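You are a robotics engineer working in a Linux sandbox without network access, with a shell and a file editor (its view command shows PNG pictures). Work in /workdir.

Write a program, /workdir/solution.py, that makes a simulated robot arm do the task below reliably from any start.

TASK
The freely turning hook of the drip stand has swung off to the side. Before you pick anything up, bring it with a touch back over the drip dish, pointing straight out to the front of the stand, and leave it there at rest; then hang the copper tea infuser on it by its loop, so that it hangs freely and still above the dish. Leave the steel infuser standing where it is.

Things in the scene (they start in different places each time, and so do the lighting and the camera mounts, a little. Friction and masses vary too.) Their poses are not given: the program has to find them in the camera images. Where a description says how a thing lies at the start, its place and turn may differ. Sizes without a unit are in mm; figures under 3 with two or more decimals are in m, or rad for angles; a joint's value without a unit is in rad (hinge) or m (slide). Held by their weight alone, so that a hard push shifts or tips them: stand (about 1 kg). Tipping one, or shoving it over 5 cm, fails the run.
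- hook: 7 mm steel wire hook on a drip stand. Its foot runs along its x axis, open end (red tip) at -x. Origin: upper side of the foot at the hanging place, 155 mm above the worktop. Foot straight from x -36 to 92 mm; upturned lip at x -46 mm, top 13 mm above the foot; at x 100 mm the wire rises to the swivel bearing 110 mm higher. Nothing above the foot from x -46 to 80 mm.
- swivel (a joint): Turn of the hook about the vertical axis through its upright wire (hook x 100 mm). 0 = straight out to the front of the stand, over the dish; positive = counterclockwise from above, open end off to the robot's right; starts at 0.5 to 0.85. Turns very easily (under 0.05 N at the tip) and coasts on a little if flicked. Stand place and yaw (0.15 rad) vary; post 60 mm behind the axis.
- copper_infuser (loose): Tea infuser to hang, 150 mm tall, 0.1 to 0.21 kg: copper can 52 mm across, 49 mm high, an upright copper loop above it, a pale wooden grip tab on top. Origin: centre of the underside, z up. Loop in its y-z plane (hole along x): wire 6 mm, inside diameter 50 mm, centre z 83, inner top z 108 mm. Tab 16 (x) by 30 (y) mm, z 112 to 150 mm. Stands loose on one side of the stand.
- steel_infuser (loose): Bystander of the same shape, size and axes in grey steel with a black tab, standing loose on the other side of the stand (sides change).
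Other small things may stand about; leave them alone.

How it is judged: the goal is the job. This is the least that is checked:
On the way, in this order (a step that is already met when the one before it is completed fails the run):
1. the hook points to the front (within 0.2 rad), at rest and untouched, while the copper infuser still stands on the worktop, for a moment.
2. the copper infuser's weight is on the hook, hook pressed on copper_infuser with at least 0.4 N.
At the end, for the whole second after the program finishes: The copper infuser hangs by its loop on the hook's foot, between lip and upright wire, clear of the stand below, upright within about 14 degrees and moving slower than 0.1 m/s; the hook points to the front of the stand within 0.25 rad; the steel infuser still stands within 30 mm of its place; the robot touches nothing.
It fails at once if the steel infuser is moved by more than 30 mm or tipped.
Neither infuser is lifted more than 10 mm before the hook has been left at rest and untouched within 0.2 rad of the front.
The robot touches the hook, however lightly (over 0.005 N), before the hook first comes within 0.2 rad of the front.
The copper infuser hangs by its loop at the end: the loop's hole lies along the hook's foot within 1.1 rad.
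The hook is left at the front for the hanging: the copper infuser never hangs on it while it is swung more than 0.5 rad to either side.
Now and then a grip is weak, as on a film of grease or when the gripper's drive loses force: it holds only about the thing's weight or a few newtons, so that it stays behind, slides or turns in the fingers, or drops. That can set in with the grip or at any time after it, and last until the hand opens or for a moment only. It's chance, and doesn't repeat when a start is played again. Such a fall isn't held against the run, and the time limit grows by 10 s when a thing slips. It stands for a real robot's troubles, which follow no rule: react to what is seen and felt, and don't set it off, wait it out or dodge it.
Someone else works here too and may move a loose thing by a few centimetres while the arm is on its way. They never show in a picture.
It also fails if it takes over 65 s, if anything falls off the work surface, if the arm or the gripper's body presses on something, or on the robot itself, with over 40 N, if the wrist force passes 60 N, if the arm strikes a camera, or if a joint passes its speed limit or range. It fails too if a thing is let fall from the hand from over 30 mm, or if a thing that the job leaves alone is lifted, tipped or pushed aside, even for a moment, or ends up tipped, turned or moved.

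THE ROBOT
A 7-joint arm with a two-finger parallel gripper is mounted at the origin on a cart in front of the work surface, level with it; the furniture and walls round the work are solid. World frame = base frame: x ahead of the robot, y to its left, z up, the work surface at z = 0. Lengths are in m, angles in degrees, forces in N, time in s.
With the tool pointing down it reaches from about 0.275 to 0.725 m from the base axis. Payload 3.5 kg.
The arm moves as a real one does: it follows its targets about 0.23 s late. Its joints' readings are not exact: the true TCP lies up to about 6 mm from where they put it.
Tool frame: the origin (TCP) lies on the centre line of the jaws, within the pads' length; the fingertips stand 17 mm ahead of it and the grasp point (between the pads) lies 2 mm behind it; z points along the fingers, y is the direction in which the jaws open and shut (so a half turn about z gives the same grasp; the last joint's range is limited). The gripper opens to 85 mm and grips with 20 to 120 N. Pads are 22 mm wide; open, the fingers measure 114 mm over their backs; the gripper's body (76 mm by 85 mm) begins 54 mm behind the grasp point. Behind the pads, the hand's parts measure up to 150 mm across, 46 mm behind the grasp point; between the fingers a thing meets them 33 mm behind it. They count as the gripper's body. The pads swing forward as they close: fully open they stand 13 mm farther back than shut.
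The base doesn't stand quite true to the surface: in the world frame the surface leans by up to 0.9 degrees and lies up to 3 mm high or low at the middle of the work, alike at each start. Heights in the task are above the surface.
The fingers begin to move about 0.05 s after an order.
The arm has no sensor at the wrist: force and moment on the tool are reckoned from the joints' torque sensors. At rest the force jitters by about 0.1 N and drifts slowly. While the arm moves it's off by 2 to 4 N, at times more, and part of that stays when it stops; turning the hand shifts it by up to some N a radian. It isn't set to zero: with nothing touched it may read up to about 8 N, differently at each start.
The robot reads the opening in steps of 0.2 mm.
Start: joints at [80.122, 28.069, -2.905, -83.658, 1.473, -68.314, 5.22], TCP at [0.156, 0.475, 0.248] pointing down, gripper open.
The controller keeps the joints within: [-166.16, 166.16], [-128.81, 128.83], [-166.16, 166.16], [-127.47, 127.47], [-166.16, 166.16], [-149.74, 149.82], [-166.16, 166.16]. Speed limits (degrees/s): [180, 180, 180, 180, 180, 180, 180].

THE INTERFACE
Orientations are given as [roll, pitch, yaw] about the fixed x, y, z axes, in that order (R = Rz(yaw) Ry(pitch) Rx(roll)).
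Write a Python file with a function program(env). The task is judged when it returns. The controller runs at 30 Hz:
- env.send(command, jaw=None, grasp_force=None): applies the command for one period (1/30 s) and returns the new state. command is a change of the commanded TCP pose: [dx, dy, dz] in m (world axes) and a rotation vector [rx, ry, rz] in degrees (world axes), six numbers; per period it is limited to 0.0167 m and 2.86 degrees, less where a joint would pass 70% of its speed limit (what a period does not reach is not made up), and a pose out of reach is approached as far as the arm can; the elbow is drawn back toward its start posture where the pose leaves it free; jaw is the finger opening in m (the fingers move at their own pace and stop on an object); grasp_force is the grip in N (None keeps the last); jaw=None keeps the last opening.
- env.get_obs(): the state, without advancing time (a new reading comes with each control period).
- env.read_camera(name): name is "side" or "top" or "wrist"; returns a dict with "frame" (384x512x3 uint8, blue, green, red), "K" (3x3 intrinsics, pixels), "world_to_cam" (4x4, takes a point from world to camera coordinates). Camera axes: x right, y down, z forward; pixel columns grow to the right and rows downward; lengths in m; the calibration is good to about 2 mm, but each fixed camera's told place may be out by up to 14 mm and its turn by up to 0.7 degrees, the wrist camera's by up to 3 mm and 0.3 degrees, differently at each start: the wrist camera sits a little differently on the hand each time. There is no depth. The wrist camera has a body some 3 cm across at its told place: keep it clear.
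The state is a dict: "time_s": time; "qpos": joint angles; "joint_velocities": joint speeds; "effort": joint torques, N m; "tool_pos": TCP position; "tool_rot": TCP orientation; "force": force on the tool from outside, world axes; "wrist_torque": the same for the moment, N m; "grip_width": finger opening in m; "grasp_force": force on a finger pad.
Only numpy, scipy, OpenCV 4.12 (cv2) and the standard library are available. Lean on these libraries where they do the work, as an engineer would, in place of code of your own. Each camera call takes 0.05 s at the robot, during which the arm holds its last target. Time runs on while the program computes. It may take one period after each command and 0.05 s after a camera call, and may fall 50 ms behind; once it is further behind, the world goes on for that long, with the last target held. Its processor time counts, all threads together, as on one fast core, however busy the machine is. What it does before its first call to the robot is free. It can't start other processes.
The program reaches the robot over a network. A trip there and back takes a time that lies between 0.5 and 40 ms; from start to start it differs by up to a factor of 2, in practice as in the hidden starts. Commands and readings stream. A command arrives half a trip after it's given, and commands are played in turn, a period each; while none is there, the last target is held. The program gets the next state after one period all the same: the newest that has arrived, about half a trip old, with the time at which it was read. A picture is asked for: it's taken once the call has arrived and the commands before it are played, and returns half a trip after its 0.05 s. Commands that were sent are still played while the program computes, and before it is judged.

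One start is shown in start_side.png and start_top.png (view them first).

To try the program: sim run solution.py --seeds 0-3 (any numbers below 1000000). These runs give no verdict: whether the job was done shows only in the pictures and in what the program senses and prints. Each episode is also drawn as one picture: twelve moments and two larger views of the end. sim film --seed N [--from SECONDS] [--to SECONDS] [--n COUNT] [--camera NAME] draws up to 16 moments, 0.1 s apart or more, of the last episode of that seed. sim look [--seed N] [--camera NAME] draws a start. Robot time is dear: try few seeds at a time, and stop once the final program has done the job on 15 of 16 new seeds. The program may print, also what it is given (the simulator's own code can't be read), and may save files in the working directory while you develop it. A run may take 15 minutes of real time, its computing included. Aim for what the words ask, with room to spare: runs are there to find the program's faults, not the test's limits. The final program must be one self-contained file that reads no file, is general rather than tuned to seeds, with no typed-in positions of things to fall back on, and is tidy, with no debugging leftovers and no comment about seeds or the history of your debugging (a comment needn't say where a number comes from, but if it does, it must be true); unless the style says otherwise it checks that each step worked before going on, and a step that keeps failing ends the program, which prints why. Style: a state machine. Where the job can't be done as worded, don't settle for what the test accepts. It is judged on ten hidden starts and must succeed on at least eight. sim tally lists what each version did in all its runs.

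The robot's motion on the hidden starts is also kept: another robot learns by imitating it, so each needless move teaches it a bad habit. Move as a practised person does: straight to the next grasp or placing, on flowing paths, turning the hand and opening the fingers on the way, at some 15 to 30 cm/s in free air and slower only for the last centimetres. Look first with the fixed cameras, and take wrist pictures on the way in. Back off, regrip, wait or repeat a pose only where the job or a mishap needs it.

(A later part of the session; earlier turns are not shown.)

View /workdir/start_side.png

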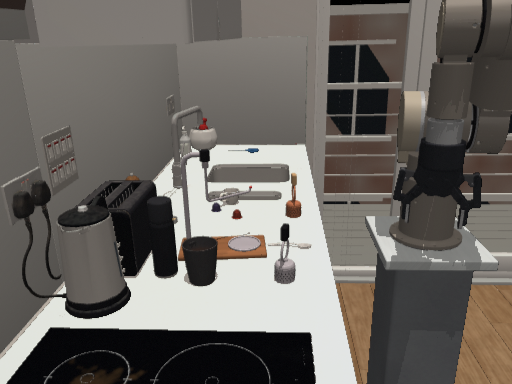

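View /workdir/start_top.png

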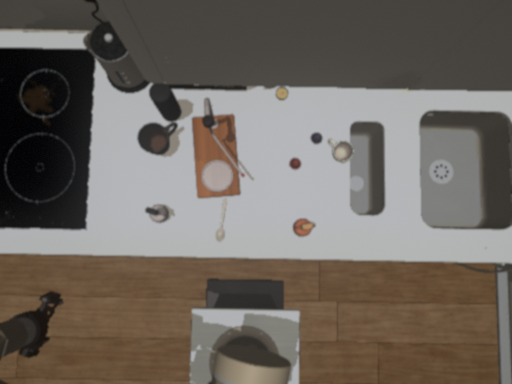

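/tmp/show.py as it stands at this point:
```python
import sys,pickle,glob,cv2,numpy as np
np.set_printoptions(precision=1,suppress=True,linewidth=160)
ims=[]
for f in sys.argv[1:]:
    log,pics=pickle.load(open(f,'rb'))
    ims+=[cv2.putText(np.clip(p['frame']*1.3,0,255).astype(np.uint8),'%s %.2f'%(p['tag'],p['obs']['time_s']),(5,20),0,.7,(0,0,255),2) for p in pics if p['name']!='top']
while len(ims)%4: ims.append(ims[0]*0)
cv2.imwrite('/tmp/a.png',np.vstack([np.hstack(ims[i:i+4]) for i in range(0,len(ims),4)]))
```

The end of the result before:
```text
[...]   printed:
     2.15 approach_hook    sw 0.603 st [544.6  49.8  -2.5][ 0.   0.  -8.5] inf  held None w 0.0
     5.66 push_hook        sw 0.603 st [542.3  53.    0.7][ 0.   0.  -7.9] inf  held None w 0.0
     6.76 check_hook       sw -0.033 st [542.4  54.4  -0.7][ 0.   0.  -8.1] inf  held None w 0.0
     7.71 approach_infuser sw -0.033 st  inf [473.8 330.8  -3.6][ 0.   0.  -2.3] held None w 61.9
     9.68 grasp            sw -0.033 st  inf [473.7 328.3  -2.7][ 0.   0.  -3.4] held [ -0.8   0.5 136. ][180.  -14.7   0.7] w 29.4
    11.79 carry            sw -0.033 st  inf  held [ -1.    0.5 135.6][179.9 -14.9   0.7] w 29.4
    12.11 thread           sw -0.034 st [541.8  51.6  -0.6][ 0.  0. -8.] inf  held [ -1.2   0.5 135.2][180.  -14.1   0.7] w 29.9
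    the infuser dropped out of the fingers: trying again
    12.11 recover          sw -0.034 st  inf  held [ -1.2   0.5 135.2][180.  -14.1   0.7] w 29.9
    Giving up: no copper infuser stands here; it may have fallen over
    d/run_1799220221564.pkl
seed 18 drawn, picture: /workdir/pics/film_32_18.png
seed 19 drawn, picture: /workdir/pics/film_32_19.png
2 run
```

```bash
cd /workdir; python3 - <<'E'
import pickle,cv2,numpy as np
rows=[]
for f in('d/run_1799220214383.pkl','d/run_1799220221564.pkl'):
    log,pics=pickle.load(open(f,'rb'))
    rows.append(np.hstack([cv2.putText(pics[i]['frame'].copy(),'%s %.2f'%(pics[i]['tag'],pics[i]['obs']['time_s']),(5,20),0,.7,(0,0,255),2) for i in(-6,-5,-4,-1)]))
cv2.imwrite('/tmp/a.png',np.vstack(rows))
E
```

View /tmp/a.png

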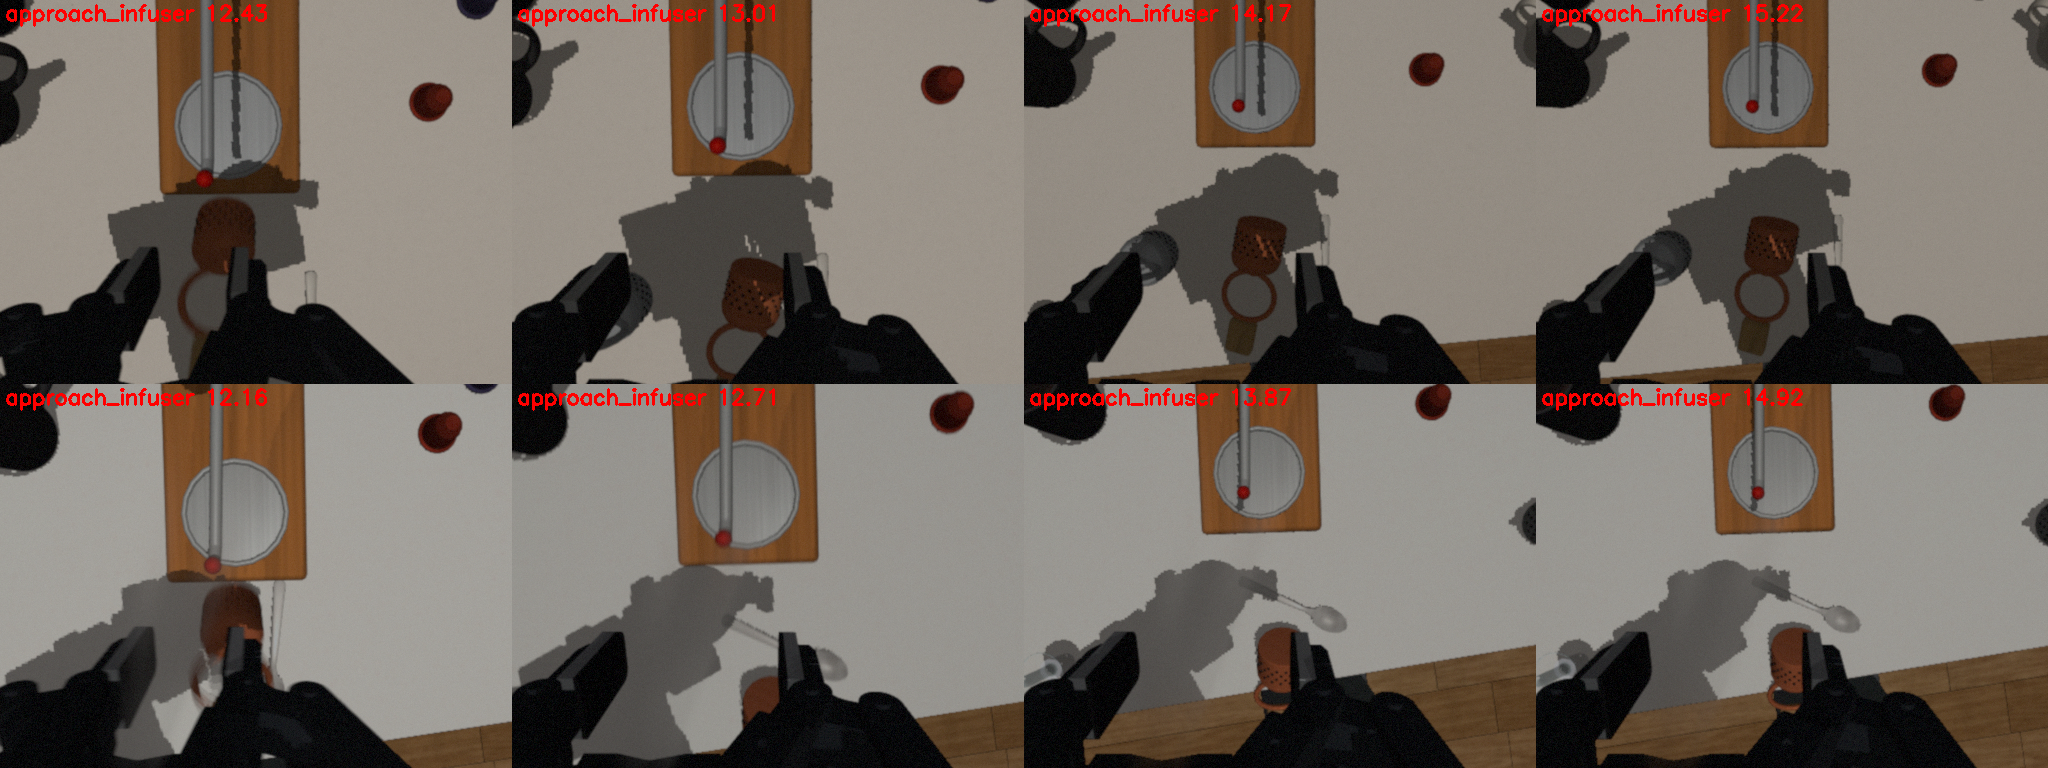

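```bash
cd /workdir; cat solution.py; awk 'length>100{print FILENAME": "FNR}' solution.py; python3 -m pyflakes solution.py
```

```text
"""Turn the drip stand's hook to the front, then hang the copper infuser on it.

The top camera gives the rough layout; wrist pictures taken on the way refine it by fitting
the outlines of simple models to colour masks. The hand leans back throughout, which keeps
the wrist clear of the wall cabinet and points the wrist camera straight down.
Lengths are in m and angles in rad; a pose is a 4x4 matrix in the world frame.
"""
from collections import Counter, deque

import cv2
import numpy as np
from scipy.optimize import least_squares
from scipy.spatial.transform import Rotation

# Stand frame: origin on the worktop under the dish's centre, x toward the post.
AXIS_X = 0.100
TIP_X, TIP_Z, TIP_RADIUS = -0.046, 0.164, 0.0045
FOOT_TOP = 0.155
LIP_MIDDLE = 0.158          # midway between the foot's underside and the lip's top
BOARD_X, BOARD_HALF_Y, BOARD_Z = (-0.060, 0.190), 0.065, (0.002, 0.007)
DISH_RADIUS, DISH_Z = 0.0486, (0.007, 0.016)

# Infuser frame: origin under the can, hole along x.
LOOP_CENTRE, LOOP_TOP = 0.083, 0.108
TAB_WIDTH = 0.030
GRASP_Z = 0.135
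HANGING_Z = FOOT_TOP - LOOP_TOP
THREADING_Z = LIP_MIDDLE - LOOP_CENTRE + 0.002

PUSH_LEAN, GRASP_LEAN = np.radians(20), np.radians(14)
PUSH_RADIUS, PUSH_Z = 0.115, 0.153
PUSH_STANDOFF = 0.014       # from the shut fingers' centre line to the wire's when they touch
FRONT_TOLERANCE = 0.10
TRAVEL_Z = 0.225
JAW_OPEN, GRIP_FORCE = 0.062, 40.0
COLLISION_FORCE = 24.0
FAST, MEDIUM, SLOW = 0.27, 0.16, 0.07
TURN_RATE = np.radians(65)
PERIOD, MAX_STEP = 1 / 30, 0.016
MAX_TRIES = 4
COPPER_HUE = 0.33
FINGERTIP_ROW = 236         # the hand shows only below this row of a wrist picture


class Failure(Exception):
    """The job cannot be carried on."""


class Collision(Exception):
    """The hand has met something hard that it should not have."""


# ---------------------------------------------------------------- geometry

def pose(position=(0, 0, 0), roll=0.0, pitch=0.0, yaw=0.0):
    matrix = np.eye(4)
    matrix[:3, :3] = Rotation.from_euler("xyz", [roll, pitch, yaw]).as_matrix()
    matrix[:3, 3] = position
    return matrix


def place(frame, points):
    return np.asarray(points) @ frame[:3, :3].T + frame[:3, 3]


def within(frame, points):
    return (np.asarray(points) - frame[:3, 3]) @ frame[:3, :3]


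def heading(frame):
    return np.arctan2(frame[1, 0], frame[0, 0])


def displacement(frame, other):
    return np.linalg.norm((frame - other)[:2, 3])


def hand(frame, position, lean):
    """Tool pose at a point of a frame: jaws along its y, wrist leaning toward its -x."""
    return frame @ pose(position, np.pi, -lean)


def ring(radius, z, count=24):
    angles = np.linspace(0, 2 * np.pi, count, endpoint=False)
    return np.c_[radius * np.cos(angles), radius * np.sin(angles), np.full(count, z)]


def lattice(xs, ys, zs):
    return np.array([[x, y, z] for x in xs for y in ys for z in zs])


def rounded_box(half_x, half_y, bottom, top, radius):
    corners = lattice((radius - half_x, half_x - radius), (radius - half_y, half_y - radius),
                      (bottom + radius, top - radius))
    directions = lattice(*[(-1, 0, 1)] * 3)
    directions = directions[directions.any(axis=1)]
    ball = radius * directions / np.linalg.norm(directions, axis=1, keepdims=True)
    return (corners[:, None] + ball).reshape(-1, 3)


BOARD = lattice(BOARD_X, (-BOARD_HALF_Y, BOARD_HALF_Y), BOARD_Z)
DISH = np.vstack([ring(DISH_RADIUS, z, 40) for z in DISH_Z])
CAN = np.vstack([ring(0.026, 0.002, 32), ring(0.026, 0.036, 32), ring(0.018, 0.047, 16)])
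TAB = rounded_box(0.0078, 0.0146, 0.112, 0.150, 0.004)
TAB_CORE = lattice((-0.005, 0.005), (-0.006, 0.006), (0.135, 0.150))


# ---------------------------------------------------------------- vision

class View:
    """One picture, with colour measures that shadows leave nearly unchanged."""

    def __init__(self, shot):
        self.camera = np.linalg.inv(shot["world_to_cam"])
        self.matrix = shot["K"] @ shot["world_to_cam"][:3]
        self.focal = shot["K"][0, 0]
        image = cv2.GaussianBlur(shot["frame"].astype(np.float32), (5, 5), 0.8)
        sample = image[::6, ::6].reshape(-1, 3)
        level = sample.min(axis=1)
        white = np.median(sample[level >= np.percentile(level, 85)], axis=0)
        blue, green, red = (c * (white.mean() / w) for c, w in zip(cv2.split(image), white))
        self.brightness = red / white.mean()
        self.saturation = (red - blue) / (red + 8)
        self.hue = (green - blue) / np.maximum(red - blue, 4)   # 0 is red, 1 is yellow

    def mask(self, low, high, saturation=0.33):
        mask = (self.saturation > saturation) & (self.hue > low) & (self.hue < high)
        return cv2.medianBlur(mask.astype(np.uint8), 3)

    def colour(self, where):
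        return np.median(self.hue[where]), np.median(self.saturation[where])

    def region(self, frame, vertices):
        """The pixels that a convex body covers."""
        corners = cv2.convexHull(self.project(place(frame, vertices)).astype(np.int32))
        return cv2.fillConvexPoly(np.zeros(self.hue.shape, np.uint8), corners, 1) > 0

    def project(self, points):
        rays = points @ self.matrix[:, :3].T + self.matrix[:, 3]
        return rays[..., :2] / rays[..., 2:]

    def on_plane(self, pixel, z):
        ray = np.linalg.solve(self.matrix[:, :3], [*pixel, 1])
        return self.camera[:3, 3] + ray * (z - self.camera[2, 3]) / ray[2]

    def pixels_per_metre(self, point):
        return self.focal / within(self.camera, point)[2]

    def sample(self, image, points):
        """The image's values where an (n, m, 3) array of world points shows; 0 outside it."""
        pixels = self.project(points).astype(np.float32)
        return cv2.remap(image.astype(np.float32), pixels, None, cv2.INTER_LINEAR)

    def coverage(self, mask, frame, points, shifts):
        """For each shift of a frame, the share of its points that fall on the mask."""
        return self.sample(mask, place(frame, points) + shifts[:, None]).mean(axis=1)

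    def hull_distance(self, frame, vertices, pixels):
        """Signed distance of pixels from the outline of a convex body; negative inside."""
        corners = self.project(place(frame, vertices))
        corners = corners[cv2.convexHull(corners.astype(np.float32), returnPoints=False)[:, 0]]
        edges = np.roll(corners, -1, axis=0) - corners
        normals = edges[:, ::-1] * [1, -1] / np.linalg.norm(edges, axis=1, keepdims=True)
        return (pixels @ normals.T - (normals * corners).sum(axis=1)).max(axis=1)


def shift_grid(half_x, half_y, step):
    xs, ys = np.meshgrid(np.arange(-half_x, half_x, step), np.arange(-half_y, half_y, step))
    return np.c_[xs.ravel(), ys.ravel(), np.zeros(xs.size)]


def outline(mask, hidden=None):
    """Pixels on the mask's boundary, leaving out the picture's border and hidden places."""
    contours = cv2.findContours(mask, cv2.RETR_LIST, cv2.CHAIN_APPROX_NONE)[0]
    pixels = np.vstack([np.zeros((0, 2), int)] + [c[:, 0] for c in contours if len(c) > 20])
    keep = ((pixels > 1) & (pixels < np.array(mask.shape[::-1]) - 2)).all(axis=1)
    if hidden is not None:
        keep &= ~hidden[pixels[:, 1], pixels[:, 0]]
    return pixels[keep].astype(float)


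def thinned(pixels, count):
    return pixels[::max(1, len(pixels) // count)]


def fit_pose(distances, guess, spread):
    """Refine a pose so that distances(pose), in pixels, vanish.

    spread is the guess's uncertainty along and about the pose's own axes; 0 holds an axis.
    Returns the pose and which of the distances ended up small.
    """
    spread = np.asarray(spread, float)
    free = spread > 0

    def moved(steps):
        change = np.zeros(6)
        change[free] = steps[1:] * spread[free]
        matrix = np.eye(4)
        matrix[:3, :3], matrix[:3, 3] = cv2.Rodrigues(change[3:])[0], change[:3]
        return guess @ matrix

    def errors(steps):
        margin = 0.8 + 0.3 * steps[0]       # a mask ends a little inside the true outline
        return distances(moved(steps)) + margin

    def residuals(steps, scale):
        ratio = errors(steps) / scale
        return np.r_[0.7 * np.sign(ratio) * np.sqrt(np.log1p(ratio ** 2)), steps]

    steps = np.zeros(1 + free.sum())
    for scale in (4.0, 1.2):
        steps = least_squares(residuals, steps, args=(scale,), method="lm", ftol=3e-3,
                              max_nfev=7).x
    return moved(steps), abs(errors(steps)) < 1.5


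def search_stand(view, guess, shifts):
    """The shift of the guess at which a wooden board surrounds a bare dish, or None."""
    wood = view.mask(0.2, 0.7)
    top = BOARD_Z[1]
    board = np.vstack([ring(0.056, top, 12), lattice((0.08, 0.12), (-0.045, 0.045), [top])])
    beside = lattice((-0.04, 0.02, 0.08), (-0.085, 0.085), [0])
    score = (view.coverage(wood, guess, board, shifts)
             - view.coverage(wood, guess, ring(0.040, DISH_Z[1], 10), shifts)
             - 0.5 * view.coverage(wood, guess, beside, shifts))
    return pose(shifts[score.argmax()]) @ guess if score.max() > 0.45 else None


def fit_stand(view, guess, height_spread, last_row=np.inf):
    """The stand's pose from the outlines of board and dish, or None."""
    def distances(frame):
        return np.maximum(view.hull_distance(frame, BOARD, pixels),
                          -view.hull_distance(frame, DISH, pixels))

    pixels = outline(view.mask(0.2, 0.7))
    pixels = pixels[pixels[:, 1] < last_row]
    reach = 0.025 * view.pixels_per_metre(guess[:3, 3])
    pixels = thinned(pixels[abs(distances(guess)) < reach], 160)
    if len(pixels) < 60:
        return None
    frame, small = fit_pose(distances, guess, [0.02, 0.02, height_spread, 0, 0, 0.2])
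    return frame if small.mean() > 0.35 else None


def hook_frame(stand, swivel):
    """The stand's frame turned with the hook."""
    return stand @ pose((AXIS_X, 0, 0), yaw=swivel) @ pose((-AXIS_X, 0, 0))


def find_swivel(view, stand):
    """The hook's turn, from its pure red tip on the circle it can sweep, or None."""
    red = view.mask(-0.15, 0.085, saturation=0.4)
    angles, reach = np.arange(-0.7, 1.3, 0.01), AXIS_X - TIP_X
    tips = np.array([np.c_[AXIS_X - r * np.cos(angles), -r * np.sin(angles),
                           np.full(len(angles), TIP_Z)]
                     for r in reach + np.arange(-0.006, 0.0061, 0.002)]).reshape(-1, 3)
    tips = place(stand, tips)
    score = (view.coverage(red, np.eye(4), ring(0.6 * TIP_RADIUS, 0, 8), tips)
             - view.coverage(red, np.eye(4), ring(1.5 * TIP_RADIUS, 0, 8), tips))
    if score.max() < 0.55:
        return None
    best = tips[score.argmax()]
    window = cv2.circle(np.zeros_like(red), view.project(best).round().astype(int).tolist(),
                        int(1.7 * TIP_RADIUS * view.pixels_per_metre(best)), 1, -1)
    centre = cv2.findNonZero(red & window).mean(axis=(0, 1))
    x, y, _ = within(stand, view.on_plane(centre, best[2]))
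    return np.arctan2(-y, AXIS_X - x)


def spot_infuser(view, stand, shifts):
    """The copper infuser's rough pose in a fixed camera's picture, or None."""
    chroma = view.saturation * view.brightness
    copper, wood = chroma * view.mask(0.19, 0.55), chroma * view.mask(0.19, 0.7)
    can = np.vstack([ring(0.018, 0.03, 8), ring(0.008, 0.03, 4)])
    score = (view.coverage(copper, stand, can, shifts)
             - 2 * view.coverage(wood, stand, ring(0.045, 0.03, 10), shifts))
    x, y, _ = within(stand, stand[:3, 3] + shifts).T
    score[(abs(y) < BOARD_HALF_Y + 0.02) & (x > BOARD_X[0] - 0.02)] = 0
    return pose(stand[:3, 3] + shifts[score.argmax()]) if score.max() > 0.1 else None


class InfuserImage:
    """The copper can and its wooden tab in a wrist picture.

    Tints differ from start to start, so tab, can and board are told apart by the colours
    they have in this very picture.
    """

    def __init__(self, view, stand):
        self.view = view
        self.warm = view.mask(0.19, 1.4)
        self.over_board = view.region(stand, BOARD * 1.05) & ~view.region(stand, DISH * 0.96)
        board = self.over_board & (self.warm > 0)
        self.board_colour = view.colour(board) if np.count_nonzero(board) > 3000 else None
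        self.pale = view.mask(0.41, 1.4, saturation=0.25)
        if self.board_colour is not None:
            board_hue, board_saturation = self.board_colour
            self.pale[board & (view.hue - view.saturation < board_hue - board_saturation + 0.06)] = 0
            self.warm[board & (view.hue > (COPPER_HUE + board_hue) / 2)] = 0
            self.warm = cv2.morphologyEx(self.warm, cv2.MORPH_OPEN, np.ones((3, 3)))
        self.copper = self.warm & (view.hue < 0.42)
        # The camera sits beside the right finger, so only that one cuts into the outlines.
        dark = (view.brightness < 0.25) & (view.saturation < 0.25)
        dark[:FINGERTIP_ROW] = False
        self.hidden = cv2.dilate(dark.astype(np.uint8), np.ones((1, 9)), anchor=(0, 0)) > 0

    def tab_mask(self, guess):
        """The patch that has the colour found at the guessed tab, or None."""
        view = self.view
        core = view.region(guess, TAB_CORE) & (self.pale > 0)
        if core.sum() < 10:
            return None
        hue, saturation = view.colour(core)
        hue = min(hue, 0.57)        # overexposure makes the tab's top yellower than its sides
        mask = view.mask((COPPER_HUE + hue) / 2 - 0.01, 1.4, saturation=0.66 * saturation)
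        if self.board_colour is not None:
            board_hue, board_saturation = self.board_colour
            limit = (hue - saturation + board_hue - board_saturation) / 2
            mask[self.over_board & (view.hue - view.saturation < min(limit, 0))] = 0
        mask = cv2.morphologyEx(mask, cv2.MORPH_OPEN, np.ones((5, 5)))
        labels = cv2.connectedComponents(mask)[1]
        votes = np.bincount(labels[core], minlength=2)[1:]
        return (labels == 1 + votes.argmax()).astype(np.uint8) if votes.any() else None

    def search(self, guesses, shifts):
        """The guess, shifted, that best covers a can with a tab on it, or None."""
        def scores(guess):
            can = (view.coverage(self.copper, guess, ring(0.021, 0.036, 12), shifts)
                   - view.coverage(self.copper, guess, ring(0.034, 0.036, 12), shifts))
            return can * view.coverage(self.pale, guess, ring(0.005, 0.146, 6), shifts)

        view = self.view
        guess, score = max(((guess, scores(guess)) for guess in guesses), key=lambda g: g[1].max())
        if score.max() < 0.2:
            return None
        near = np.linalg.norm(shifts - shifts[score.argmax()], axis=1) < 0.02
        return pose(shifts[near & (score > 0.8 * score.max())].mean(axis=0)) @ guess

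    def fit(self, guess, spread, pivot=0.0, any_turn=False):
        """The pose, turning about a height on the axis, that matches the outlines, or None."""
        view, lift = self.view, np.array([0, 0, pivot])
        mask = self.tab_mask(guess)
        if mask is None:
            return None
< truncated lines 345-623 >
...self.held, (0, 0, LOOP_TOP))
        return within(self.hook, loop) - (0, 0, FOOT_TOP)

    def at_hook(self):
        x, y, _ = self.loop_offset()
        return x > TIP_X - 0.008 and abs(y) < 0.025

    def holding(self, x, y, z):
        """Tool pose that holds the infuser upright at a place in the hook's frame."""
        return self.hook @ pose((x, y, z)) @ np.linalg.inv(self.held)

    def beside_tip(self):
        """The corner of the way between the infuser's place and the front of the hook."""
        y = within(self.hook, self.infuser[:3, 3])[1]
        return self.holding(TIP_X - 0.05, np.clip(y, -0.05, 0.05), THREADING_Z)

    # ---- states: turning the hook

    def survey(self):
        """Find the stand and the copper infuser with the top camera."""
        view = self.arm.look("top")
        middle_of_reach, shifts = pose((0.5, 0, 0)), shift_grid(0.22, 0.5, 0.008)
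        guess = search_stand(view, middle_of_reach, shifts)
        self.stand = None if guess is None else fit_stand(view, guess, 0)
        if self.stand is None:
            return self.retry(self.survey, "the stand is not to be seen")
        self.infuser = spot_infuser(view, self.stand,
                                    shifts + middle_of_reach[:3, 3] - self.stand[:3, 3])
        if self.infuser is None:
            return self.retry(self.survey, "the copper infuser is not to be seen")
        return self.approach_hook

    def approach_hook(self):
        """Pass in front of the stand, shutting the fingers, and measure the hook."""
        arm = self.arm
        arm.jaw = 0.0
        lookout = hand(self.stand, (-0.065, -0.035, TRAVEL_Z), PUSH_LEAN)
        arm.follow([(lookout, FAST)], until=arm.near(lookout, 0.07))
        self.measure_hook()
        return self.push_hook if abs(self.swivel) > FRONT_TOLERANCE else self.approach_infuser

    def push_hook(self):
        """Come down beside the hook's foot and sweep it to the front with the shut fingers."""
        arm, side = self.arm, np.sign(self.swivel)
        start, end = abs(self.swivel) + 0.3, PUSH_STANDOFF / PUSH_RADIUS

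        def finger(angle, z=PUSH_Z):
            return hand(self.stand, (AXIS_X - PUSH_RADIUS * np.cos(angle),
                                     -side * PUSH_RADIUS * np.sin(angle), z), PUSH_LEAN)

        def finger_angle(position):
            x, y, _ = within(self.stand, position)
            return np.arctan2(-side * y, AXIS_X - x)

        def sweep(first):
            return [(finger(angle), 0.075 if angle > end + 0.12 else 0.035)
                    for angle in np.linspace(max(first, end), end, 25)]

        above = finger(start, 0.205)
        arm.follow([(above, MEDIUM), (finger(start, 0.185), SLOW)], until=arm.near(above, 0.02))
        before = self.stand
        self.see_stand(arm.look())
        if displacement(self.stand, before) > 0.008:
            return self.retry(self.push_hook, "the stand has moved")
        arm.follow([(finger(start), 0.1)] + sweep(start),
                   until=lambda: arm.position[2] < PUSH_Z + 0.014 or arm.pushed_up(6))
        blocked = arm.pushed_up(6)
        if blocked:
            arm.halt()
        self.see_stand(arm.look())
        if blocked or finger_angle(arm.position) < abs(self.swivel) + end / 2:
            clear = pose((0, 0, 0.05)) @ arm.tool
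            arm.follow([(clear, MEDIUM)], until=arm.near(clear, 0.025))
            return self.retry(self.approach_hook, "the fingers did not get beside the hook")
        arm.follow(sweep(finger_angle(arm.lead)),
                   until=lambda: finger_angle(arm.position) < end + 0.33)
        self.see_stand(arm.look())
        arm.follow(sweep(finger_angle(arm.lead)))
        return self.check_hook

    def check_hook(self):
        """Leave the hook for the infuser and see on the way that it stayed at the front."""
        arm = self.arm
        x, y, _ = within(self.stand, arm.position)
        toward = np.sign(within(self.stand, self.infuser[:3, 3])[1])
        clear = hand(self.stand, (x - 0.015, y + 0.012 * np.sign(y), 0.2), PUSH_LEAN)
        lookout = hand(self.stand, (-0.072, 0.025 * toward, TRAVEL_Z), PUSH_LEAN)
        onward = hand(self.stand, (-0.072, 0.085 * toward, TRAVEL_Z), PUSH_LEAN)
        arm.follow([(clear, 0.12), (lookout, MEDIUM), (onward, MEDIUM)],
                   until=lambda: within(self.stand, arm.position)[0] < -0.06)
        self.measure_hook()
        if abs(self.swivel) > FRONT_TOLERANCE:
            return self.retry(self.push_hook, "the hook did not stay at the front")
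        return self.approach_infuser

    # ---- states: hanging the infuser

    def approach_infuser(self):
        """Fly to the infuser, opening the fingers, and measure it."""
        arm = self.arm
        arm.jaw = JAW_OPEN
        self.infuser[2, 3] = self.support_height(self.infuser[:3, 3])
        lookout = hand(self.infuser, (-0.028, 0, TRAVEL_Z - 0.01), GRASP_LEAN)
        close_by = arm.near(lookout, 0.07)
        arm.follow([(lookout, FAST)],
                   until=lambda: close_by() and within(self.infuser, arm.position)[0] < 0)
        if self.see_infuser(arm.look(), 0.07):
            return self.grasp
        arm.carry_on(until=arm.near(lookout, 0.012))
        if self.see_infuser(arm.look(), 0.1):
            return self.grasp
        arm.follow([(hand(self.infuser, (-0.05, 0, TRAVEL_Z + 0.05), GRASP_LEAN), MEDIUM)])
        for _ in range(MAX_TRIES):
            if self.see_infuser(arm.look(), 0.17):
                return self.retry(self.approach_infuser, "the infuser stands farther off")
            arm.wait(0.3)
        raise Failure("no copper infuser stands here; it may have fallen over")

    def grasp(self):
        """Come down over the tab, correcting on the way, and grip its narrow sides."""
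        arm = self.arm

        def over_tab(height):
            return hand(self.infuser, (-0.2 * height, 0, GRASP_Z + height), GRASP_LEAN)

        arm.follow([(over_tab(0.055), MEDIUM), (over_tab(0.034), SLOW)],
                   until=arm.near(over_tab(0.055), 0.012))
        for height in (0.036, 0.010, 0.002):
            before = self.infuser
            if not self.see_infuser(arm.look(), 0.06) or displacement(self.infuser, before) > 0.009:
                return self.retry(self.let_go, "the infuser is not where it was")
            level = over_tab(height)[2, 3]
            arm.follow([(over_tab(0), 0.08)],
                       until=lambda: arm.position[2] < level or arm.pushed_up(6))
            if arm.pushed_up(6):
                arm.halt()
                return self.retry(self.let_go, "the fingers came down on something")
        arm.halt()
        arm.close_jaw()
        if abs(arm.opening - TAB_WIDTH) > 0.004 or not self.see_grip(arm.look(), self.infuser):
            return self.retry(self.let_go, "the fingers missed the tab")
        return self.carry

    def carry(self):
        """Lift the infuser, check that it comes along, and bring it in front of the hook."""
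        arm, gripped = self.arm, self.held
        lifted, low = pose((0, 0, 0.06)) @ arm.tool, arm.position[2]
        ready = self.holding(TIP_X - 0.04, 0, THREADING_Z)
        arm.follow([(lifted, 0.13), (self.beside_tip(), 0.22), (ready, 0.12)],
                   until=lambda: arm.position[2] > low + 0.013 or self.grip_weak())
        if self.grip_weak():
            return self.retry(self.set_down, "the grip is weak")
        if not self.see_held(arm.look()) or np.linalg.norm((self.held - gripped)[:3, 3]) > 0.007:
            return self.retry(self.set_down, "the infuser slid in the fingers")
        arrived = arm.near(ready, 0.02)
        arm.carry_on(until=lambda: self.grip_lost() or arrived())
        return self.recover if self.grip_lost() else self.thread

    def thread(self):
        """Measure hook and infuser in one picture, then pass the loop over the lip."""
        arm = self.arm
        view = arm.look()
        if not (self.see_held(view) and self.see_hook(view)):
            arm.follow([(self.holding(TIP_X - 0.06, 0, THREADING_Z), SLOW)], until=self.grip_lost)
            if self.grip_lost():
                return self.recover
            return self.retry(self.thread, "hook and held infuser are not both to be seen")
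        if abs(self.swivel) > 2 * FRONT_TOLERANCE:
            return self.retry(self.set_down, "the hook has left the front")
        past_lip = self.holding(-0.03, 0, THREADING_Z)
        arrived = arm.near(past_lip, 0.006)
        arm.follow([(self.holding(TIP_X - 0.028, 0, THREADING_Z), 0.09), (past_lip, 0.09),
                    (self.holding(0, 0, THREADING_Z - 0.006), SLOW)],
                   until=lambda: self.grip_lost() or arrived())
        if self.grip_lost():
            return self.recover
        self.see_held(arm.look())
        return self.lower

    def lower(self):
        """Lower the loop until the hook's foot carries it, then let go."""
        arm = self.arm
        touched = arm.follow([(self.holding(0, 0, HANGING_Z + 0.012), SLOW),
                              (self.holding(0, 0, HANGING_Z + 0.004), 0.04),
                              (self.holding(0, 0, HANGING_Z - 0.010), 0.014)],
                             until=lambda: self.grip_lost() or arm.pushed_up(2.5))
        pressed = arm.pushed_up(7)
        arm.halt()
        if self.grip_lost():
            return self.recover
        arm.step()
        seen = not pressed and self.see_held(arm.look())
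        gap = self.loop_offset()[2]
        if seen and gap > 0.008:
            return self.retry(self.lower, "the loop is not down on the hook")
        if not pressed and not touched and gap < -0.006:
            arm.follow([(self.holding(0, 0, THREADING_Z), SLOW),
                        (self.holding(TIP_X - 0.045, 0, THREADING_Z), 0.09)], until=self.grip_lost)
            return self.retry(self.thread, "the hook did not take the infuser's weight")
        arm.open_jaw()
        return self.inspect

    def inspect(self):
        """Draw back and see that the infuser hangs still on the hook, at the front."""
        arm = self.arm
        arm.follow([(hand(self.stand, (-0.075, 0, 0.265), GRASP_LEAN), MEDIUM)])
        sightings = []
        for _ in range(7):
            view = arm.look()
            self.see_hook(view)
            found = self.see_hanging(view)
            if found is not None:
                sightings.append(found)
                self.hanging = found
            cans = [place(seen, (0, 0, 0.03)) for seen in sightings[-3:]]
            if len(cans) == 3 and np.ptp(cans, axis=0).max() < 0.004:
                if abs(self.swivel) > 2 * FRONT_TOLERANCE:
                    return self.retry(self.steady, "the hook has swung aside")
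                print("The copper infuser hangs still above the dish.")
                return None
            arm.wait(0.1)
        if len(sightings) > 1:
            return self.retry(self.steady, "the infuser swings")
        self.infuser = pose(place(self.stand, (TIP_X, 0, 0)), yaw=heading(self.stand))
        return self.retry(self.approach_infuser, "the infuser is not on the hook")

    # ---- states: mishaps

    def steady(self):
        """Take the hanging infuser by its tab again, to put it to rest above the dish."""
        arm = self.arm
        upright = pose(place(self.hanging, (0, 0, LOOP_TOP)), yaw=heading(self.hanging))

        def over_tab(height):
            return hand(upright, (-0.3 * height, 0, GRASP_Z - LOOP_TOP + height), GRASP_LEAN)

        if arm.follow([(over_tab(0.045), MEDIUM), (over_tab(0), SLOW)],
                      until=lambda: arm.pushed_up(6)):
            arm.halt()
            return self.inspect
        arm.close_jaw()
        view = arm.look()
        resting = self.see_hanging(view)
        if resting is None or self.grip_lost() or not self.see_grip(view, resting):
            arm.open_jaw()
            return self.inspect
        x, y, _ = within(self.stand, place(resting, (0, 0, LOOP_TOP)))
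        self.swivel = np.arctan2(-y, AXIS_X - x)
        if abs(self.swivel) > FRONT_TOLERANCE:
            self.swivel = 0.0       # the loop takes the hook along to the front
        arm.follow([(pose((0, 0, 0.008)) @ arm.tool, 0.05),
                    (self.holding(0, 0, HANGING_Z + 0.012), 0.05)], until=self.grip_lost)
        return self.lower

    def set_down(self):
        """Stand the infuser back where it came from, to grip it anew."""
        arm = self.arm

        def over_place(height):
            return pose((0, 0, height)) @ self.infuser @ np.linalg.inv(self.held)

        def height():
            return (arm.tool @ self.held - self.infuser)[2, 3]

        if displacement(arm.tool, over_place(0)) > 0.03:
            above = over_place(0.06)
            route = [(self.beside_tip(), MEDIUM)] if abs(self.loop_offset()[1]) < 0.05 else []
            arrived = arm.near(above, 0.03)
            arm.follow(route + [(above, MEDIUM)], until=lambda: self.grip_lost() or arrived())
            if self.grip_lost():
                return self.recover
        else:
            arm.halt()
        if height() > 0.005:
            arm.follow([(over_place(0.008), SLOW), (over_place(-0.002), 0.02)],
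                       until=lambda: self.grip_lost() or height() < 0.001 or arm.pushed_up(5))
            arm.halt()
        return self.let_go

    def let_go(self):
        """Open the fingers and rise clear of the tab."""
        arm = self.arm
        arm.open_jaw()
        clear = arm.tool
        clear[2, 3] = self.infuser[2, 3] + GRASP_Z + 0.06
        arm.follow([(clear, MEDIUM)], until=lambda: arm.position[2] > clear[2, 3] - 0.02)
        if abs(self.swivel) > 2 * FRONT_TOLERANCE:
            return self.approach_hook
        return self.approach_infuser

    def recover(self):
        """The infuser has dropped out of the fingers: look for it on the hook or below."""
        fell_from = self.arm.tool @ self.held
        self.infuser = pose(fell_from[:3, 3], yaw=heading(fell_from))
        self.arm.jaw = JAW_OPEN
        return self.retry(self.inspect if self.at_hook() else self.approach_infuser,
                          "the infuser dropped out of the fingers")

    def back_off(self):
        """Give way to an unexpected contact, then take the step up again."""
        arm = self.arm
        push = arm.force_change
        carrying = self.held is not None and arm.jaw == 0 and not self.grip_lost()
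        if not carrying:
            after = self.let_go
        elif self.at_hook():
            arm.jaw, after = JAW_OPEN, self.inspect
        else:
            after = self.set_down
        arm.halt()
        arm.guarded = False
        arm.follow([(pose(0.012 * push / np.linalg.norm(push)) @ arm.tool, MEDIUM)])
        arm.guarded = True
        return self.retry(after, "the hand ran into something")


def program(env):
    try:
        Job(env).run()
    except Failure as failure:
        print(f"Giving up: {failure}")
solution.py: 298
```

```bash
cd /workdir; python3 - <<'E'
s=open('solution.py').read()
def rep(a,b):
    global s
    assert a in s,a
    s=s.replace(a,b)
rep('''        self.board_colour = view.colour(board) if np.count_nonzero(board) > 3000 else None
        self.pale = view.mask(0.41, 1.4, saturation=0.25)
        if self.board_colour is not None:
            board_hue, board_saturation = self.board_colour
            self.pale[board & (view.hue - view.saturation < board_hue - board_saturation + 0.06)] = 0
''','''        self.pale = view.mask(0.41, 1.4, saturation=0.25)
        self.pallor = view.hue - view.saturation
        self.board_pallor = None
        if np.count_nonzero(board) > 3000:
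            board_hue, board_saturation = view.colour(board)
            self.board_pallor = board_hue - board_saturation
            self.pale[board & (self.pallor < self.board_pallor + 0.06)] = 0
''')
rep('''        if self.board_colour is not None:
            board_hue, board_saturation = self.board_colour
            limit = (hue - saturation + board_hue - board_saturation) / 2
            mask[self.over_board & (view.hue - view.saturation < min(limit, 0))] = 0
''','''        if self.board_pallor is not None:
            limit = (hue - saturation + self.board_pallor) / 2
            mask[self.over_board & (self.pallor < min(limit, 0))] = 0
''')
rep('''                return self.retry(self.let_go, "the infuser is not where it was")''','''                arm.halt()
                return self.retry(self.let_go, "the infuser is not where it was")''')
rep("        ratio = errors(steps) / scale\n",'        """Cauchy-weighted outline errors, followed by the pull toward the guess."""\n        ratio = errors(steps) / scale\n')
rep("def place(frame, points):\n",'def place(frame, points):\n    """World coordinates of points given in a frame."""\n')
rep("def within(frame, points):\n",'def within(frame, points):\n    """A frame\'s coordinates of points given in the world."""\n')
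rep("    def fit(self","    def fit(self")
open('solution.py','w').write(s)
E
sed -n 325,530p solution.py; sim run solution.py --seeds 100-107
```

```text
        labels = cv2.connectedComponents(mask)[1]
        votes = np.bincount(labels[core], minlength=2)[1:]
        return (labels == 1 + votes.argmax()).astype(np.uint8) if votes.any() else None

    def search(self, guesses, shifts):
        """The guess, shifted, that best covers a can with a tab on it, or None."""
        def scores(guess):
            can = (view.coverage(self.copper, guess, ring(0.021, 0.036, 12), shifts)
                   - view.coverage(self.copper, guess, ring(0.034, 0.036, 12), shifts))
            return can * view.coverage(self.pale, guess, ring(0.005, 0.146, 6), shifts)

        view = self.view
        guess, score = max(((guess, scores(guess)) for guess in guesses), key=lambda g: g[1].max())
        if score.max() < 0.2:
            return None
        near = np.linalg.norm(shifts - shifts[score.argmax()], axis=1) < 0.02
        return pose(shifts[near & (score > 0.8 * score.max())].mean(axis=0)) @ guess

    def fit(self, guess, spread, pivot=0.0, any_turn=False):
        """The pose, turning about a height on the axis, that matches the outlines, or None."""
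        view, lift = self.view, np.array([0, 0, pivot])
        mask = self.tab_mask(guess)
        if mask is None:
            return None
        tab = outline(mask, self.hidden)
        tab = thinned(tab[view.hull_distance(guess, TAB, tab) < 25], 70)
        can = outline(self.warm, self.hidden | (cv2.dilate(mask, np.ones((7, 7))) > 0))
        can = can[abs(view.hull_distance(guess, CAN, can)) < 25]
        clear_of_hand = can[:, 1] < FINGERTIP_ROW
        can = thinned(can[clear_of_hand] if clear_of_hand.sum() > 40 else can, 70)
        if len(tab) < 15 or len(can) < 10:
            return None
        if any_turn:
            guess = min((guess @ pose(yaw=yaw) for yaw in np.radians(np.arange(-90, 90, 15))),
                        key=lambda frame: abs(view.hull_distance(frame, TAB, tab)).sum())
        frame, small = fit_pose(
            lambda frame: np.r_[view.hull_distance(frame, TAB - lift, tab),
                                view.hull_distance(frame, CAN - lift, can)],
            guess @ pose(lift), spread)
        matched = small[:len(tab)].mean() > 0.5 and small[len(tab):].mean() > 0.2
        return frame @ pose(-lift) if matched else None


# ---------------------------------------------------------------- motion

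class Arm:
    """Streams a route of (tool pose, speed) legs, its corners rounded by a moving average."""

    SMOOTHING = 8

    def __init__(self, env):
        self.env = env
        self.state = env.get_obs()
        self.jaw = None
        self.guarded = True
        self.route = deque()
        self.forces = deque([self.state["force"]], 14)
        self.pad_forces = deque([0.0], 2)
        self.sent = self.coordinates(self.tool)
        self.trail = deque([self.sent] * self.SMOOTHING, self.SMOOTHING)

    @staticmethod
    def coordinates(frame):
        roll, pitch, yaw = Rotation.from_matrix(frame[:3, :3]).as_euler("xyz")
        return np.r_[frame[:3, 3], roll % (2 * np.pi), pitch, yaw]

    @property
    def tool(self):
        return pose(self.position, *np.radians(self.state["tool_rot"]))

    @property
    def position(self):
        return np.asarray(self.state["tool_pos"])

    @property
    def lead(self):
        """How far along the route the target has got; the arm trails it."""
        return self.trail[-1][:3]

    @property
    def opening(self):
        return self.state["grip_width"]

    @property
    def force_change(self):
        """The force on the tool, less its level over the last half second."""
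        return self.forces[-1] - np.median(self.forces, axis=0)

    def look(self, camera="wrist"):
        return View(self.env.read_camera(camera))

    def step(self):
        """Advance along the route for one control period."""
        lead, time_left = self.trail[-1], PERIOD
        while self.route and time_left > 0:
            goal, speed = self.route[0]
            gap = goal - lead
            needed = max(np.linalg.norm(gap[:3]) / speed, np.linalg.norm(gap[3:]) / TURN_RATE)
            if needed <= time_left:
                lead = self.route.popleft()[0]
            else:
                lead = lead + gap * time_left / needed
            time_left -= needed
        self.trail.append(lead)
        target = np.mean(self.trail, axis=0)
        stride = np.linalg.norm(target[:3] - self.sent[:3])
        if stride > MAX_STEP:
            target = self.sent + (target - self.sent) * MAX_STEP / stride
        turn = (Rotation.from_euler("xyz", target[3:])
                * Rotation.from_euler("xyz", self.sent[3:]).inv())
        command = np.r_[target[:3] - self.sent[:3], turn.as_rotvec(degrees=True)]
        self.state = self.env.send(command, jaw=self.jaw, grasp_force=GRIP_FORCE)
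        self.sent = target
        self.forces.append(self.state["force"])
        self.pad_forces.append(self.state["grasp_force"])
        if self.guarded and np.linalg.norm(self.force_change) > COLLISION_FORCE:
            raise Collision

    def follow(self, legs, until=None):
        """Take up a new route. Return True, still under way, once until() holds, else False
        when the arm has come to rest at the route's end."""
        self.route = deque((self.coordinates(frame), speed) for frame, speed in legs)
        return self.carry_on(until)

    def carry_on(self, until=None):
        quiet = 0
        while not (until and until()):
            before = self.position
            self.step()
            quiet = 0 if self.route else quiet + 1
            still = np.linalg.norm(self.position - before) < 0.006 * PERIOD
            if quiet > self.SMOOTHING + 5 and still or quiet > 45:
                self.rebase()
                return False
        return True

    def rebase(self):
        """At rest the reading is the target: take it as the origin of further commands."""
        self.sent = self.coordinates(self.tool)
        self.trail.extend([self.sent] * self.SMOOTHING)

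    def halt(self):
        """Drop the route and draw the target back to where the arm is now."""
        self.route.clear()
        self.trail.extend([np.r_[self.position, self.sent[3:]]] * self.SMOOTHING)

    def wait(self, seconds, until=None):
        for _ in range(round(seconds / PERIOD)):
            if until and until():
                break
            self.step()

    def close_jaw(self):
        """Shut the fingers and wait until they have stopped."""
        self.jaw = 0.0
        self.wait(0.2)
        for _ in range(15):
            before = self.opening
            self.wait(2 * PERIOD)
            if before - self.opening < 0.0005:
                break

    def open_jaw(self):
        """Open the fingers and wait until they are clear of the tab."""
        self.jaw = JAW_OPEN
        self.wait(1.0, until=lambda: self.opening > JAW_OPEN - 0.01)

    def pushed_up(self, force):
        """Whether the upward force on the tool has just risen by this much."""
        return self.force_change[2] > force

    def near(self, frame, distance):
        return lambda: np.linalg.norm(self.position - frame[:3, 3]) < distance


# ---------------------------------------------------------------- the job

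class Job:
    """A state machine: each state is a method that returns the next one, or None when done."""

    def __init__(self, env):
        self.arm = Arm(env)
        self.tries = Counter()
        self.stand = None       # pose of the stand
        self.swivel = None      # turn of the hook
        self.infuser = None     # pose of the copper infuser where it last stood
        self.hanging = None     # its pose when last seen on the hook
        self.held = None        # its pose in the tool frame
        self.mount = None       # pose of the wrist camera in the tool frame
        self.depth_error = 0.0  # how much too high that camera sees the held infuser

    def run(self):
        state = self.survey
        while state:
            try:
                state = state()
            except Collision:
                state = self.back_off

    def retry(self, state, reason):
        self.tries[reason] += 1
        if self.tries[reason] >= MAX_TRIES:
            raise Failure(reason)
        print(f"{reason}: trying again")
        return state

seed 100: ran (19.01 s)
  peaks (forces smoothed over 0.04 s; joint_speed as a share of its limit): {'wrist_N': 10.25, 'joint_speed': 0.27}
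  printed:
    The copper infuser hangs still above the dish.
seed 101: ran (18.96 s)
  peaks (forces smoothed over 0.04 s; joint_speed as a share of its limit): {'wrist_N': 10.7, 'joint_speed': 0.46}
  printed:
    The copper infuser hangs still above the dish.
seed 102: ran (17.53 s)
  peaks (forces smoothed over 0.04 s; joint_speed as a share of its limit): {'wrist_N': 12.21, 'joint_speed': 0.29}; upsets: ['stand was moved 26 mm at 2.2 s']
  printed:
    The copper infuser hangs still above the dish.
seed 103: ran (20.02 s)
  peaks (forces smoothed over 0.04 s; joint_speed as a share of its limit): {'wrist_N': 3.98, 'joint_speed': 0.32}; upsets: ['stand was moved 18 mm at 2.5 s']
  printed:
    The copper infuser hangs still above the dish.
seed 104: ran (17.12 s)
  peaks (forces smoothed over 0.04 s; joint_speed as a share of its limit): {'wrist_N': 11.59, 'joint_speed': 0.44}
  printed:
    The copper infuser hangs still above the dish.
seed 105: ran (18.18 s)
  peaks (forces smoothed over 0.04 s; joint_speed as a share of its limit): {'wrist_N': 9.15, 'joint_speed': 0.23}; upsets: ['stand was moved 29 mm at 3.8 s']
  printed:
    The copper infuser hangs still above the dish.
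seed 106: ran (16.21 s)
  peaks (forces smoothed over 0.04 s; joint_speed as a share of its limit): {'wrist_N': 1.67, 'joint_speed': 0.21}
  printed:
    the infuser is not where it was: trying again
    the infuser is not where it was: trying again
    the infuser is not where it was: trying again
    Giving up: the infuser is not where it was
seed 107: ran (16.66 s)
  peaks (forces smoothed over 0.04 s; joint_speed as a share of its limit): {'wrist_N': 10.64, 'joint_speed': 0.23}
  printed:
    The copper infuser hangs still above the dish.
seed 100 drawn, picture: /workdir/pics/film_40_100.png
seed 101 drawn, picture: /workdir/pics/film_40_101.png
seed 102 drawn, picture: /workdir/pics/film_40_102.png
seed 103 drawn, picture: /workdir/pics/film_40_103.png
seed 104 drawn, picture: /workdir/pics/film_40_104.png
seed 105 drawn, picture: /workdir/pics/film_40_105.png
seed 106 drawn, picture: /workdir/pics/film_40_106.png
seed 107 drawn, picture: /workdir/pics/film_40_107.png
8 run
```

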